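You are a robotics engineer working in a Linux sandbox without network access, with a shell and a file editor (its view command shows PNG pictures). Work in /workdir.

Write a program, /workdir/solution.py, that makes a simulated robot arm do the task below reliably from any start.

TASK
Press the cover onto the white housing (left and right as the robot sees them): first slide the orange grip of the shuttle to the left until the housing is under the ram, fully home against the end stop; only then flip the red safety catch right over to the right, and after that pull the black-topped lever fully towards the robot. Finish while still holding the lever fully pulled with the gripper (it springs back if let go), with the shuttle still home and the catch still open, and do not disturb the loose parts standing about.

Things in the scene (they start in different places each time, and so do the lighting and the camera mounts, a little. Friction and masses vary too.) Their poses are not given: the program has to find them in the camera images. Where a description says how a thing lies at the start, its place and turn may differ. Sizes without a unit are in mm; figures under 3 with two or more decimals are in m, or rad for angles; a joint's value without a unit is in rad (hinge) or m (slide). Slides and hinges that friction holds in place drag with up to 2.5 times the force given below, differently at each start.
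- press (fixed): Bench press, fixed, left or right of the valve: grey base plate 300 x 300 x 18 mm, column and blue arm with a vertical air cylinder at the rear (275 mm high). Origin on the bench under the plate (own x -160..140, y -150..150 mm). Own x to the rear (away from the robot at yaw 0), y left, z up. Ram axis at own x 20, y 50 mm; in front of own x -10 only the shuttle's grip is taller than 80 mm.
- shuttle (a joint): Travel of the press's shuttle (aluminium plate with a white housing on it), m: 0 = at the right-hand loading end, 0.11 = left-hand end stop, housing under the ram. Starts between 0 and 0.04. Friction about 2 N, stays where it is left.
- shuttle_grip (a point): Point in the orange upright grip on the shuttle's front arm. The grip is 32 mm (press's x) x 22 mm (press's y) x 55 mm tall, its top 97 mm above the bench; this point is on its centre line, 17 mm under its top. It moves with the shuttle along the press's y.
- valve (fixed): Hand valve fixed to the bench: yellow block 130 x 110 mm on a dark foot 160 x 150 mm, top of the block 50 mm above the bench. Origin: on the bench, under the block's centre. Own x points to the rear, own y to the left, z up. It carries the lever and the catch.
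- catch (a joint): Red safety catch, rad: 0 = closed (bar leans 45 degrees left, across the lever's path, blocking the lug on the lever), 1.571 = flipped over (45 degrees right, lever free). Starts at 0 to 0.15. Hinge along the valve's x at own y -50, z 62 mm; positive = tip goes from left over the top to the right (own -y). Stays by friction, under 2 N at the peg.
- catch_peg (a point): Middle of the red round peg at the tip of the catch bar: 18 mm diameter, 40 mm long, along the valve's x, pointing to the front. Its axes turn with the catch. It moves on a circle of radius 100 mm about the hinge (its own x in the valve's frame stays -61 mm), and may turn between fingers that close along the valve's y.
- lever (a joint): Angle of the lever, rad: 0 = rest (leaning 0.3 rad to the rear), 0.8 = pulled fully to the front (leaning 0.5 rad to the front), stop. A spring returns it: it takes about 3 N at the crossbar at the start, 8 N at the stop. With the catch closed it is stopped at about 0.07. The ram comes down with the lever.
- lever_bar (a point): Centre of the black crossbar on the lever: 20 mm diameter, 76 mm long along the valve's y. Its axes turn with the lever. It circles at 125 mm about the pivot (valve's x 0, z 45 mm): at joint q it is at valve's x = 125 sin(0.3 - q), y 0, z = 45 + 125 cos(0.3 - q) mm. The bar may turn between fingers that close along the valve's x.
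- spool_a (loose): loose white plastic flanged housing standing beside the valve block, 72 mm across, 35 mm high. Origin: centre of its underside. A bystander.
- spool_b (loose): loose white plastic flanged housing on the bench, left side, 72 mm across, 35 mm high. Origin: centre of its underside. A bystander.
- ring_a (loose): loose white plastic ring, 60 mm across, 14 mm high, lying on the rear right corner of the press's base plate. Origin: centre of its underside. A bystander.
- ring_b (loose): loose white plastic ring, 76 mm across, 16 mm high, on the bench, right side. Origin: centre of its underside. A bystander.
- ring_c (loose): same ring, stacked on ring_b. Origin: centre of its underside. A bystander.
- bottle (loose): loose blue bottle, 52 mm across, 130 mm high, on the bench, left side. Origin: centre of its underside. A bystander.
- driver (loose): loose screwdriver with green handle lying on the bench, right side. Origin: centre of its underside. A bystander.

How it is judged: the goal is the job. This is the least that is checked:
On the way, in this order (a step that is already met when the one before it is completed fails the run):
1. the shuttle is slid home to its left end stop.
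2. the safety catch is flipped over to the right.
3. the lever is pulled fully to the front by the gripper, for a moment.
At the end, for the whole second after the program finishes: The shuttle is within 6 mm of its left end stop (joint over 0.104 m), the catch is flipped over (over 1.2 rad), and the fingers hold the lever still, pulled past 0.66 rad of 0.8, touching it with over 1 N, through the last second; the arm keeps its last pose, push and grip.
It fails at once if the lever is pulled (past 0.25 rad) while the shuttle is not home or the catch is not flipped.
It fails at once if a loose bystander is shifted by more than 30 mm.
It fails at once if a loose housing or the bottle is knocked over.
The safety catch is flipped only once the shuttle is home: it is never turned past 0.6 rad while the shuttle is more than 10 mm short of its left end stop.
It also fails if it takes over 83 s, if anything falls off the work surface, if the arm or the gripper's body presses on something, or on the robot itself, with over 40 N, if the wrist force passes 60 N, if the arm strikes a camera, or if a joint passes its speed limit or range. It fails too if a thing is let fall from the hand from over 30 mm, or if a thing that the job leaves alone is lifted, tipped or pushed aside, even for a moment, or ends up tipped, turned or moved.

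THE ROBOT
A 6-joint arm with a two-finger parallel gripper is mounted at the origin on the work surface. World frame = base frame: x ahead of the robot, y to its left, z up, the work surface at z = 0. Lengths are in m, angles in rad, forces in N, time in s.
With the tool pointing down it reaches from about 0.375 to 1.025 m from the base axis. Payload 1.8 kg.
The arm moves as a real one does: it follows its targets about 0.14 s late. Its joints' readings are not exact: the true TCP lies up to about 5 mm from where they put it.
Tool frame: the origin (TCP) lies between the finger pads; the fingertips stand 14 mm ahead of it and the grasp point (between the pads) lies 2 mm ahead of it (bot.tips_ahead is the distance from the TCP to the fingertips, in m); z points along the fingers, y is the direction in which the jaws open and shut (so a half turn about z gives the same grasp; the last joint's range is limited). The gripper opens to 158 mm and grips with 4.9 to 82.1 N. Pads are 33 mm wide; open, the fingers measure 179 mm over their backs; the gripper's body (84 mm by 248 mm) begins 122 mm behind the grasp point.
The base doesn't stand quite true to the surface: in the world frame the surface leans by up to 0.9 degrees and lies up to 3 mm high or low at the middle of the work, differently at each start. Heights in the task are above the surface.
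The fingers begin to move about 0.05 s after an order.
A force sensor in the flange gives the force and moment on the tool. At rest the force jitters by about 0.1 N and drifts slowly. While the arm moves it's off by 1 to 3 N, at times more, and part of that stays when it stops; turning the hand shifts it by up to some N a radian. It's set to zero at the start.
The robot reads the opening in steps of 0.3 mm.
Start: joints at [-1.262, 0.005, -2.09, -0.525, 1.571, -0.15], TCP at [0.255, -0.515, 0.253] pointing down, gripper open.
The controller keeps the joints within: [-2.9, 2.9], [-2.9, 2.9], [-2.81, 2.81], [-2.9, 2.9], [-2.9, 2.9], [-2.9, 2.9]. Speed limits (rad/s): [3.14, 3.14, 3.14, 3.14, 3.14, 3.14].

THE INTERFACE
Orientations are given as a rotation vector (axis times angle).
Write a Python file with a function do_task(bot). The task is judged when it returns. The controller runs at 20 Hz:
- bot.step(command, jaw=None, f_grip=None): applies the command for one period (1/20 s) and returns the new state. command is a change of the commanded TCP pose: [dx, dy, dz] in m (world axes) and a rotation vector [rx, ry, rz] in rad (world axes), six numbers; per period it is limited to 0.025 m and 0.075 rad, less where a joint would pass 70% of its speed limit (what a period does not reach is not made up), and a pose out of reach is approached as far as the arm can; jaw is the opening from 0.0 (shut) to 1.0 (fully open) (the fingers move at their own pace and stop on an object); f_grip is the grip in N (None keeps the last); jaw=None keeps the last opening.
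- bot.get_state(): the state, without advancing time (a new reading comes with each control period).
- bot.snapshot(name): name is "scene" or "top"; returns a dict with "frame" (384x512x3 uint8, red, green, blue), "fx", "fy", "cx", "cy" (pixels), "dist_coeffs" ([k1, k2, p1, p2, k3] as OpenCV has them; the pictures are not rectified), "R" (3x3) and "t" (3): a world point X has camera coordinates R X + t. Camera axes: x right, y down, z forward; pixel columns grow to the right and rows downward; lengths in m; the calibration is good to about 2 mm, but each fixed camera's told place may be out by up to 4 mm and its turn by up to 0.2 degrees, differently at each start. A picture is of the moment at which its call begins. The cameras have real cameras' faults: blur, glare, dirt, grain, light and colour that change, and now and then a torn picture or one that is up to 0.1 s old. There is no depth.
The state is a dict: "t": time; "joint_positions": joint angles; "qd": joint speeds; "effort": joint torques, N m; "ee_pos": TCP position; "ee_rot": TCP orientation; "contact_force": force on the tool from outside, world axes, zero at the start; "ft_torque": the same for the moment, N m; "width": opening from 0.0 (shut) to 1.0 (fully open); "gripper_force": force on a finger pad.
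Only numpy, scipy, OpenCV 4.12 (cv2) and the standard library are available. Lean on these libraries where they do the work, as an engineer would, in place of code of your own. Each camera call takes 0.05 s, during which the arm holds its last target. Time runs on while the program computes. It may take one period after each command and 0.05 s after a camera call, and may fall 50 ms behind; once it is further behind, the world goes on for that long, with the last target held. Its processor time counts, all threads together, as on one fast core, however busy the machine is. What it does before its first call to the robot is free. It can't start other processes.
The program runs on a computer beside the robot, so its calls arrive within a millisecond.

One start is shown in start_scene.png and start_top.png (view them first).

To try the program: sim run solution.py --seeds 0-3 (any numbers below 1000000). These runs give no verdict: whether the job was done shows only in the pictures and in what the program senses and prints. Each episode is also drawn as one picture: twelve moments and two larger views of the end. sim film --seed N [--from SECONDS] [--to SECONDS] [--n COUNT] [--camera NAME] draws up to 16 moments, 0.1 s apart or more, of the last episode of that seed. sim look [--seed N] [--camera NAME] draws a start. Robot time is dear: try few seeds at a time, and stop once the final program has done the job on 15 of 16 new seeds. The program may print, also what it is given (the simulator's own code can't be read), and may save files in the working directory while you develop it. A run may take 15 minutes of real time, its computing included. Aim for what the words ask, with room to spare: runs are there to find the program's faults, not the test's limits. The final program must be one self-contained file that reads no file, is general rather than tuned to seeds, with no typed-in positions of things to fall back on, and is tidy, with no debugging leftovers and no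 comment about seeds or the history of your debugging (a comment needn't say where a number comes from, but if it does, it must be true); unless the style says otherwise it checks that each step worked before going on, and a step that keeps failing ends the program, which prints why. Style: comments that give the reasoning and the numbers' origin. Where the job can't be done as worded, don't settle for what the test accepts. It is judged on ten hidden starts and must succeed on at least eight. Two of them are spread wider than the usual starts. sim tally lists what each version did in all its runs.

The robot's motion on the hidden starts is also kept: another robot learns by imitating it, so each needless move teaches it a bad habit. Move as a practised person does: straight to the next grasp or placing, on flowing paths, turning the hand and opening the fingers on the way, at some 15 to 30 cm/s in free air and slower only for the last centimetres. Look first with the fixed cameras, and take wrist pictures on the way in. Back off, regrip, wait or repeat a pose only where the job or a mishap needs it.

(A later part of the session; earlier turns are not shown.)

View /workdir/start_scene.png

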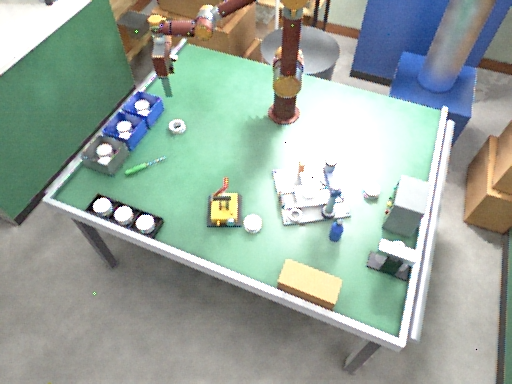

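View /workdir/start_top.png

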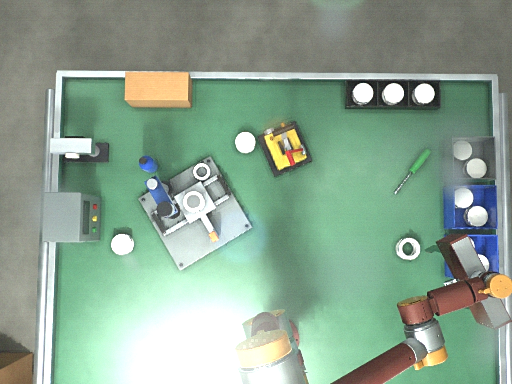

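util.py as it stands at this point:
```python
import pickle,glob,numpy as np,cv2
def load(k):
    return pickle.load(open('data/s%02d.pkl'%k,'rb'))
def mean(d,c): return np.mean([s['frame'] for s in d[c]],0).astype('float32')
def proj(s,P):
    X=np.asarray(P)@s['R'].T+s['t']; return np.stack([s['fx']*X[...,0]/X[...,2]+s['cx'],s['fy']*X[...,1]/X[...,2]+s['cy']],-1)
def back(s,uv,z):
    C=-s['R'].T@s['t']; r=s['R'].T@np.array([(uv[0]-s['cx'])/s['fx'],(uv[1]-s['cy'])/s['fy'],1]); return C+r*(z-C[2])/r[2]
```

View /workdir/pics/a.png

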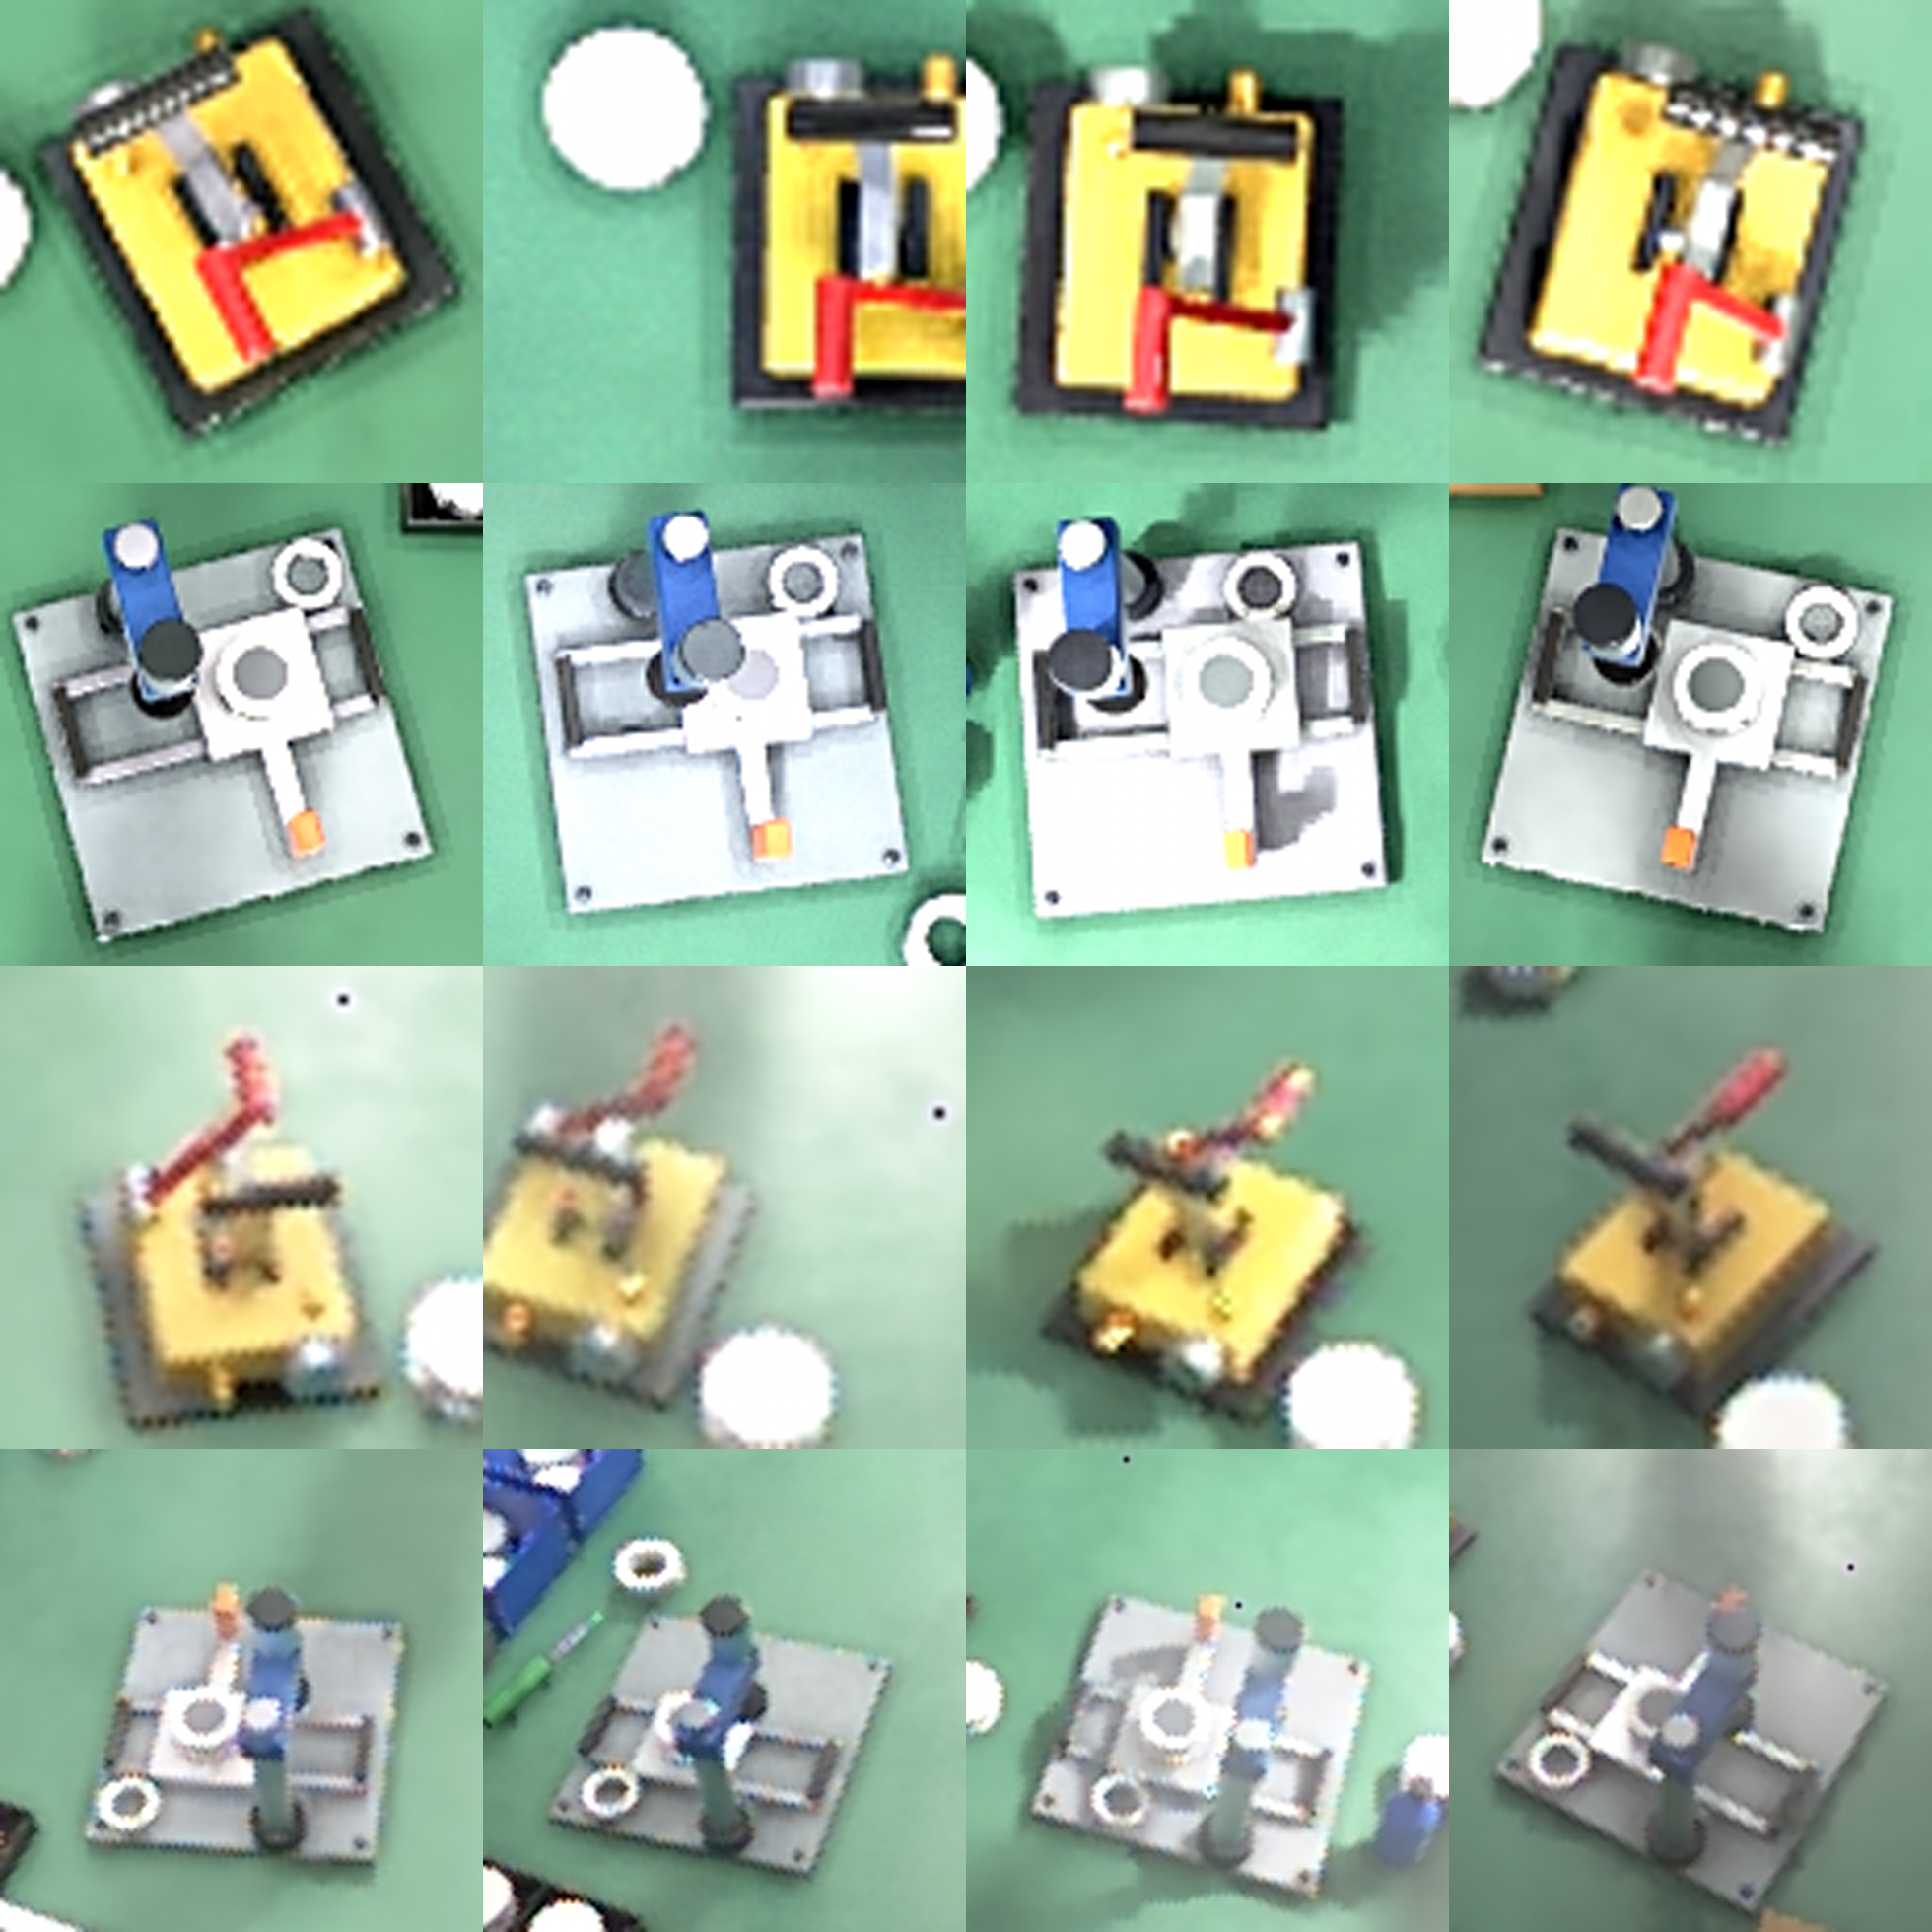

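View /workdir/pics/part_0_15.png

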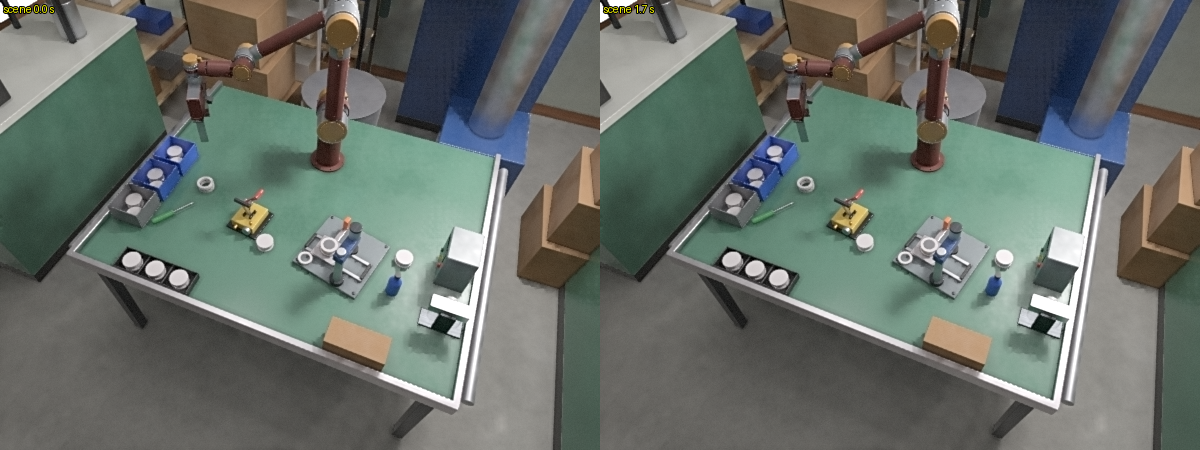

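```bash
cd /workdir; cat > vis.py <<'E'
import numpy as np, cv2
from scipy.spatial.transform import Rotation
cv2.setNumThreads(1)
D=dict(
 railx=32,railw=6,railz=30,raily0=-130,raily1=122, stopl=116,stopr=-131,stopw=6,stopx=36,stopz=40,
 shx=55,shy=55,shz=42,shz0=30,armw=11,gripx=-115,gripy=-60,flr=36,flz=50,hr=30,hz=77,holer=20,
 colx=110,colr=17,collr=28,collz=35,bx0=-5,bx1=132,bw=22,bz0=170,bz1=215,nutr=17,nutz=225,cylr=22,capr=24,capz0=262,capz=275,ramr=30,ramz=120,
 bolt=134,boltr=7,ringx=100,ringy=-95,
 footz=10,cheekx=22,cheeky=15,cheekw=4,cheekz=65,stemw=7,stemt=6,barx=-36,bart=4,barw=7,pegx0=-81,pegx1=-35,
 hx=-36,hw=16,hy=-53,hyw=6,hz2=70,gy=28,gr=15,gx=82,gz=30,fy=-25,fr=7,fx=85,fz=30,
)
COL=dict(bench=(105,175,135),plate=(175,180,188),steel=(215,217,222),dark=(62,62,68),alu=(235,235,238),white=(248,248,248),
  bore=(160,165,168),orange=(250,150,75),column=(85,115,110),blue=(55,100,195),barrel=(140,160,175),yellow=(245,205,70),red=(225,55,60),black=(45,45,45),stem=(165,170,170),cap=(70,72,76),foot=(62,62,68))
NAMES=list(COL)
PALETTE=np.array([np.array(COL[n])*s for n in NAMES for s in (1,.75)],np.float32)
def box(x0,x1,y0,y1,z0,z1):
    return np.array([(x,y,z) for z in (z0,z1) for x,y in ((x0,y0),(x1,y0),(x1,y1),(x0,y1))],float)
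RING=np.array([(np.cos(a),np.sin(a)) for a in np.arange(16)*np.pi/8])*1.013
def post(x,y,r,z0,z1):
    return np.vstack([np.c_[RING*r+(x,y),np.full(16,z)] for z in (z0,z1)])
def rod_x(y,z,r,x0,x1): return post(y,z,r,x0,x1)[:,[2,0,1]]
def rod_y(x,z,r,y0,y1): return post(x,z,r,y0,y1)[:,[0,2,1]]
class NS:
    def __init__(s,d): s.__dict__=d
def press_parts(q):
    d=NS(D); y=-60+1000*q
    P=[('plate',box(-160,140,-150,150,0,18),1)]
    P+=[('dark',post(-10+a*d.bolt,b*d.bolt,d.boltr,18,21),0) for a in(-1,1) for b in(-1,1)]
    P+=[('steel',box(20+a*d.railx-d.railw,20+a*d.railx+d.railw,d.raily0,d.raily1,18,d.railz),1) for a in(-1,1)]
    P+=[('dark',box(20-d.stopx,20+d.stopx,c-d.stopw,c+d.stopw,18,d.stopz),0) for c in(d.stopl,d.stopr)]
    P+=[('white',post(d.ringx,d.ringy,30,18,32),1),('bore',post(d.ringx,d.ringy,18,31,32),0)]
    P+=[('alu',box(d.gripx,-30,y-d.armw,y+d.armw,d.shz0,d.shz),1),('alu',box(20-d.shx,20+d.shx,y-d.shy,y+d.shy,d.shz0,d.shz),1),
        ('orange',box(d.gripx-16,d.gripx+16,y+60+d.gripy-11,y+60+d.gripy+11,42,97),1),
        ('white',post(20,y,d.flr,d.shz,d.flz),1),('white',post(20,y,d.hr,d.flz,d.hz),1),('bore',post(20,y,d.holer,d.hz-1,d.hz),0),
        ('dark',post(d.colx,50,d.collr,18,d.collz),0),('dark',post(20,50,d.ramr,d.ramz-10,d.ramz),0),('column',post(d.colx,50,d.colr,d.collz,d.bz0),0),
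        ('blue',box(d.bx0,d.bx1,50-d.bw,50+d.bw,d.bz0,d.bz1),1),('steel',post(d.colx,50,d.nutr,d.bz1,d.nutz),1),
        ('barrel',post(20,50,d.cylr,d.bz1,d.capz0),0),('cap',post(20,50,d.capr,d.capz0,d.capz),1)]
    return P
def valve_parts(q):
    d=NS(D)
    Rl=Rotation.from_rotvec([0,.3,0]).as_matrix(); Rc=Rotation.from_rotvec([q-np.pi/4,0,0]).as_matrix()
    L=lambda p:p@Rl.T+(0,0,45); C=lambda p:p@Rc.T+(0,-50,62)
    return [('foot',box(-80,80,-75,75,0,d.footz),1),('yellow',box(-65,65,-55,55,d.footz,50),1),
      ('steel',rod_x(d.gy,d.gz,d.gr,66,d.gx),0),('yellow',rod_x(d.fy,d.fz,d.fr,66,d.fx),0),
      *[('black',box(-d.cheekx,d.cheekx,a*d.cheeky-d.cheekw,a*d.cheeky+d.cheekw,50,d.cheekz),0) for a in(-1,1)],
      ('steel',box(d.hx-d.hw,d.hx+d.hw,d.hy-d.hyw,d.hy+d.hyw,50,d.hz2),0),
      ('stem',L(box(-d.stemt,d.stemt,-d.stemw,d.stemw,8,120)),0),
      ('red',C(box(d.barx-d.bart,d.barx+d.bart,-d.barw,d.barw,0,100)),0),('red',C(rod_x(0,100,9,d.pegx0,d.pegx1)),0),
      ('black',L(rod_y(0,125,10,-38,38)),0)]
def rz(a):
    c,s=np.cos(a),np.sin(a); return np.array([[c,-s,0],[s,c,0],[0,0,1]])
class View:
    def __init__(s,shots):
        c=shots[0]; s.R,s.t=c['R'],c['t']; s.f=np.array([c['fx'],c['fy']]); s.c=np.array([c['cx'],c['cy']])
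        s.centre=-s.R.T@s.t
        s.raw=np.median([x['frame'] for x in shots],0).astype('float32')
        s.img=cv2.GaussianBlur(s.raw,(0,0),.7)
    def project(s,P):
        X=P@s.R.T+s.t; return X[...,:2]/X[...,2:]*s.f+s.c
def outlines(view,parts,pose):
    pts=np.vstack([p for _,p,_ in parts])/1000@rz(pose[2]).T+(pose[0],pose[1],0)
    return view.project(pts)
def window(view,parts,pose,margin):
    uv=outlines(view,parts,pose)
    lo=np.maximum(np.floor(uv.min(0))-margin,0).astype(int); hi=np.minimum(np.ceil(uv.max(0))+margin,view.img.shape[1::-1]).astype(int)
    return lo,hi
def labels(view,parts,pose,lo,hi,ss):
    uv=((outlines(view,parts,pose)-lo+.5)*ss-.5)
    uv=np.round(uv*16).astype(np.int32)
    im=np.zeros((hi-lo)[::-1]*ss,np.uint8); i=0
    for name,p,lid in parts:
        v=uv[i:i+len(p)]; i+=len(p); k=2*NAMES.index(name)
        cv2.fillConvexPoly(im,cv2.convexHull(v),k+lid,8,4)
        if lid: cv2.fillConvexPoly(im,v[len(v)//2:],k,8,4)
    return im
def paint(lab,pal,ss):
    lut=np.zeros((256,1,3),np.uint8); lut[:len(pal),0]=np.clip(pal,0,255)
    im=cv2.LUT(cv2.merge([lab]*3),lut)
    return cv2.resize(im,None,fx=1/ss,fy=1/ss,interpolation=cv2.INTER_AREA).astype(np.float32)
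def highpass(a,s=3.): return a-cv2.GaussianBlur(a,(0,0),s)
BL=1.0
def band(a): return highpass(cv2.GaussianBlur(a,(0,0),BL))
SS=4
def refine(view,model,pose,steps,iters=7,dbg=None):
    pose=np.array(pose,float); K=len(PALETTE)
    lo,hi=window(view,model(pose[3]),pose,7); w,h=hi-lo
    obs=highpass(view.img[lo[1]:hi[1],lo[0]:hi[0]]).reshape(-1,3)
    cell=(np.arange(h*SS)[:,None]//SS*w+np.arange(w*SS)//SS)*K
    wt=None
    for it in range(iters):
        lab=labels(view,model(pose[3]),pose,lo,hi,SS)
        cov=np.bincount((cell+lab).ravel(),minlength=h*w*K).reshape(h,w,K).astype(np.float32)/SS**2
        near=cv2.dilate((cov[...,0]<1).astype(np.uint8),np.ones((7,7),np.uint8)).ravel()>0
        used=cov.reshape(-1,K).any(0)
        A=band(np.ascontiguousarray(cov[...,used])).reshape(h*w,-1)[near]; o=obs[near]
        W=np.ones(near.sum(),np.float32)
        nom=A@PALETTE[used]; gain=max((nom*o).sum()/(nom*nom).sum(),.05)
        ncc=(nom*o).sum()/np.sqrt((nom*nom).sum()*(o*o).sum()+1e-9)
        prior=(PALETTE[used]-128)*gain+128
        for k in range(2):
            Aw=A*W[:,None]
            col=prior+np.linalg.solve(Aw.T@A+LAM*np.eye(A.shape[1]),Aw.T@(o-A@prior))
            r=o-A@col; e=(r*r).sum(1); W=1/(1+e/(4*np.median(e)+1))
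        pal=np.zeros_like(PALETTE); pal[used]=(col-col.min())*(255/(np.ptp(col)+1e-6)); sc=np.ptp(col)/255
        def img(p): return paint(labels(view,model(p[3]),p,lo,hi,SS),pal,SS)
        J=np.stack([band(img(pose+d)-img(pose-d)).reshape(-1,3)[near].ravel()*sc/2 for d in np.diag(steps)],1)
        Jw=J*np.repeat(W,3)[:,None]; H=Jw.T@J
        d=np.linalg.solve(H+np.eye(4)*(1e-4*np.trace(H)+1e-6),Jw.T@r.ravel())
        pose+=np.clip(d*1.3,-3,3)*steps
        if np.abs(d).max()<.05: break
    s2=(W*e).sum()/W.sum()/3
    sig=np.sqrt(np.diag(np.linalg.inv(H+1e-6*np.eye(4)))*s2)*steps
    fit=1-e.sum()/((o*o).sum()+1e-6)
    if dbg is not None: dbg.update(lo=lo,hi=hi,near=near,W=W,r=r,pal=pal,sc=sc,it=it,s2=s2,J=J,used=used,col=col)
    return pose,ncc,fit,sig
LAM=.3
class Thing: pass
PRESS=Thing(); PRESS.model=press_parts; PRESS.q=.02; PRESS.steps=np.array([.002,.002,.012,.003]); PRESS.mark=np.array([.07,.05,.205]); PRESS.size=.05
PRESS.cue=lambda r,g,b:b-np.maximum(r,g)
VALVE=Thing(); VALVE.model=valve_parts; VALVE.q=.07; VALVE.steps=np.array([.002,.002,.03,.04]); VALVE.mark=np.array([0,0,.05]); VALVE.size=.11
VALVE.cue=lambda r,g,b:np.minimum(r,g)-b
def candidates(views,thing,n=4):
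    c=.01
    X,Y=np.meshgrid(np.arange(.3,1.1,c),np.arange(-.7,.7,c),indexing='ij')
    P=np.dstack([X,Y,np.full_like(X,thing.mark[2])]); tot=0
    for v in views:
        uv=v.project(P).astype(np.float32)
        m=cv2.remap(np.maximum(thing.cue(*cv2.split(v.img)),0),uv,None,cv2.INTER_LINEAR)
        s=thing.size/c/3
        tot=tot+cv2.GaussianBlur(m,(0,0),s)-cv2.GaussianBlur(m,(0,0),2*s)
    peaks=np.argwhere(tot==cv2.dilate(tot,np.ones((13,13),np.uint8)))
    peaks=sorted(peaks,key=lambda p:-tot[tuple(p)])[:n]
    return [P[tuple(p)] for p in peaks]
def coarse(views,thing):
    parts=thing.model(thing.q); best=(-9,None,None); M=8
    hp=[highpass(v.img,5) for v in views]; allr=[]
    for ci,c in enumerate(candidates(views,thing)):
        for yaw in np.radians(np.arange(-60,61,10)):
            o=c-rz(yaw)@thing.mark; pose=np.array([o[0],o[1],yaw,thing.q]); sc=[];ps=[]
            for v,h in zip(views,hp):
                lo,hi=window(v,parts,pose,4)
                if (hi-lo).min()<16: sc.append(0);ps.append(pose);continue
                T=highpass(cv2.GaussianBlur(paint(labels(v,parts,pose,lo,hi,1),PALETTE,1),(0,0),1.2),5)
                im=cv2.getRectSubPix(h,tuple(int(a) for a in hi-lo+2*M),tuple((lo+hi-1)/2))
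                _,s,_,at=cv2.minMaxLoc(cv2.matchTemplate(im,T,cv2.TM_CCORR_NORMED))
                p=np.array([o[0],o[1],.03]); J=(v.project(p+.01*np.eye(3)[:2])-v.project(p)).T/.01
                sc.append(s); ps.append(pose+np.r_[np.linalg.solve(J,np.array(at)-M),0,0])
            t=sum(max(s,0)**2 for s in sc); allr.append((t,ci))
            if t>best[0]: best=(t,ps[int(np.argmax(sc))],sc,ci)
    return best+(max(t for t,ci in allr if ci!=best[3]),)
E
cat > t1.py <<'E'
from vis import *; from util import load
import time,pickle,glob
np.set_printoptions(precision=3,suppress=True,linewidth=200)
res={}; tiles={'P':[], 'V':[]}
for k in range(len(glob.glob('data/s*.pkl'))):
    d=load(k); views=[View(d[c]) for c in('top','scene')]
    for nm,th in(('P',PRESS),('V',VALVE)):
        t=time.process_time(); b=coarse(views,th); t1=time.process_time()
        out=[]
        for vi,v in enumerate(views):
            g={}; o=refine(v,th.model,b[1],th.steps,iters=10,dbg=g); out.append(o); res[k,nm,vi]=o
            lo,hi=g['lo'],g['hi']
            a=v.raw[lo[1]:hi[1],lo[0]:hi[0]]; m=cv2.GaussianBlur(paint(labels(v,th.model(o[0][3]),o[0],lo,hi,4),g['pal'],4),(0,0),.6)
            if k in(4,7,10,12): tiles[nm].append(np.vstack([cv2.resize(x,(480,480),interpolation=cv2.INTER_CUBIC) for x in(a,m)]))
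        print(k,nm,'%.2f c%d 2nd %.2f'%(b[0],b[3],b[4]),out[0][0],'d',(out[1][0]-out[0][0])*[1000,1000,57.3,1000],'ncc %.2f %.2f fit %.2f %.2f'%(out[0][1],out[1][1],out[0][2],out[1][2]),'t %.2f %.2f'%(t1-t,time.process_time()-t1))
pickle.dump(res,open('res.pkl','wb'))
for nm in tiles: cv2.imwrite('pics/fit%s.png'%nm,np.vstack([np.hstack(tiles[nm][0::2]),np.hstack(tiles[nm][1::2])]).clip(0,255).astype('uint8')[...,::-1])
E
OMP_NUM_THREADS=1 OPENBLAS_NUM_THREADS=1 python3 t1.py
```

View /workdir/pics/fitP.png

View /workdir/pics/fitV.png

```text
0 P 0.52 c0 2nd 0.04 [ 0.582 -0.237  0.211  0.03 ] d [ 8.269 -4.512 -0.392 -1.928] ncc 0.47 0.53 fit 0.46 0.50 t 2.38 0.68
0 V 0.83 c0 2nd 0.15 [ 0.571  0.17  -0.098  0.179] d [  8.677  -9.178  -0.006 -17.163] ncc 0.76 0.66 fit 0.69 0.58 t 1.61 0.27
1 P 0.26 c3 2nd 0.04 [ 0.549  0.292 -0.09   0.006] d [-14.206   2.42    0.49   -2.408] ncc 0.30 0.46 fit 0.34 0.43 t 2.51 1.05
1 V 0.90 c0 2nd 0.09 [ 0.547 -0.096 -0.236  0.137] d [-11.918   0.047  -0.69   10.438] ncc 0.78 0.61 fit 0.70 0.62 t 1.93 0.26
2 P 0.29 c1 2nd 0.04 [ 0.529 -0.078  0.277  0.039] d [-1.255  8.447  0.268  1.943] ncc 0.49 0.57 fit 0.47 0.54 t 2.85 1.11
2 V 0.79 c0 2nd 0.13 [0.465 0.334 0.001 0.052] d [ -7.916   4.623  -0.075 -16.761] ncc 0.81 0.45 fit 0.75 0.49 t 1.78 0.29
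3 P 0.38 c0 2nd 0.06 [ 0.539 -0.274  0.21   0.036] d [ 4.666  3.201 -0.265  0.686] ncc 0.45 0.51 fit 0.39 0.45 t 2.84 0.94
3 V 1.01 c0 2nd 0.12 [0.476 0.139 0.203 0.002] d [ 2.014  2.517 -0.179  3.169] ncc 0.83 0.64 fit 0.75 0.59 t 1.83 0.11
4 P 0.34 c3 2nd 0.05 [ 0.653 -0.083  0.275  0.022] d [-4.807 -6.355  0.086  0.626] ncc 0.39 0.52 fit 0.41 0.45 t 2.03 0.59
4 V 1.04 c0 2nd 0.09 [0.564 0.305 0.511 0.126] d [ -9.169  -5.507   0.392 -15.036] ncc 0.82 0.61 fit 0.78 0.63 t 1.42 0.34
5 P 0.31 c2 2nd 0.05 [ 0.556 -0.134  0.045  0.033] d [ 3.509 -3.381  0.164  4.516] ncc 0.42 0.41 fit 0.31 0.35 t 2.68 0.71
5 V 0.87 c0 2nd 0.10 [ 0.546  0.289 -0.091  0.078] d [-2.616 -5.847 -0.279 -2.722] ncc 0.77 0.72 fit 0.71 0.69 t 1.45 0.14
6 P 0.29 c3 2nd 0.06 [0.526 0.257 0.027 0.039] d [5.432 1.08  0.145 0.218] ncc 0.42 0.42 fit 0.36 0.38 t 1.86 0.51
6 V 0.81 c0 2nd 0.12 [ 0.585 -0.126 -0.004  0.026] d [ 6.538  4.749 -0.799 37.623] ncc 0.73 0.52 fit 0.61 0.55 t 1.21 0.16
7 P 0.34 c3 2nd 0.04 [ 0.635  0.17  -0.187  0.038] d [-7.866  3.6   -0.164 -0.742] ncc 0.54 0.44 fit 0.52 0.49 t 1.94 1.25
7 V 0.79 c0 2nd 0.10 [ 0.527 -0.237 -0.238  0.14 ] d [-8.289  5.79  -0.689 15.694] ncc 0.71 0.59 fit 0.59 0.55 t 1.91 0.53
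8 P 0.33 c3 2nd 0.04 [0.553 0.262 0.217 0.027] d [8.847 1.976 0.295 0.175] ncc 0.34 0.44 fit 0.26 0.42 t 2.89 0.97
8 V 0.90 c0 2nd 0.11 [ 0.585 -0.141 -0.144  0.085] d [ 8.828  4.662 -0.547 19.473] ncc 0.70 0.65 fit 0.59 0.65 t 1.91 0.35
9 P 0.30 c2 2nd 0.04 [ 0.569  0.109 -0.288  0.04 ] d [-2.217  3.463 -0.204  1.142] ncc 0.31 0.51 fit 0.22 0.41 t 2.42 1.04
9 V 0.79 c0 2nd 0.11 [ 0.442 -0.266 -0.574  0.002] d [-3.362  5.603 -1.48  46.333] ncc 0.67 0.66 fit 0.60 0.63 t 1.91 0.22
10 P 0.31 c2 2nd 0.04 [ 0.591 -0.285  0.146  0.038] d [ 5.702  5.499 -0.122  0.64 ] ncc 0.41 0.49 fit 0.35 0.44 t 2.83 1.28
10 V 0.98 c0 2nd 0.11 [0.556 0.135 0.017 0.069] d [ 1.296  4.619  0.068 -8.218] ncc 0.84 0.59 fit 0.80 0.53 t 1.89 0.33
11 P 0.05 c0 2nd 0.05 [ 0.405 -0.656 -0.521  0.023] d [  1.853  -5.101   3.058 -12.039] ncc -0.05 0.18 fit 0.03 0.10 t 2.76 0.78
11 V 0.52 c0 2nd 0.05 [ 0.644 -0.066  0.1    0.033] d [-0.042  0.437  2.186 11.826] ncc 0.29 0.69 fit 0.07 0.66 t 1.21 0.19
12 P 0.25 c0 2nd 0.05 [0.525 0.292 0.092 0.025] d [ 4.647 -2.049 -0.089  3.484] ncc 0.41 0.47 fit 0.35 0.39 t 1.88 0.55
12 V 0.92 c0 2nd 0.14 [ 0.522 -0.087 -0.057  0.013] d [  1.357  -3.02    0.123 -10.692] ncc 0.81 0.69 fit 0.77 0.63 t 1.32 0.24
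13 P 0.51 c0 2nd 0.06 [ 0.614 -0.173  0.225  0.014] d [-6.431 -0.32  -0.16   2.03 ] ncc 0.50 0.59 fit 0.48 0.56 t 2.37 0.79
13 V 1.01 c0 2nd 0.16 [0.566 0.219 0.044 0.09 ] d [-7.733 -2.742 -0.518  9.66 ] ncc 0.81 0.68 fit 0.74 0.57 t 1.93 0.29
14 P 0.52 c2 2nd 0.04 [ 0.549 -0.295  0.188  0.029] d [ 4.333  4.265 -0.392 -1.005] ncc 0.52 0.50 fit 0.52 0.55 t 2.87 0.76
14 V 1.04 c0 2nd 0.15 [0.545 0.095 0.147 0.034] d [ 3.135  2.388 -0.957 11.626] ncc 0.84 0.66 fit 0.82 0.58 t 1.93 0.21
15 P 0.28 c1 2nd 0.05 [ 0.519  0.247 -0.233  0.009] d [ 4.627 -0.435 -0.254  6.462] ncc 0.36 0.43 fit 0.30 0.34 t 2.77 0.82
15 V 0.91 c0 2nd 0.17 [ 0.491 -0.184 -0.13   0.055] d [  7.311   4.06    0.595 -15.741] ncc 0.77 0.64 fit 0.67 0.56 t 1.64 0.29
```

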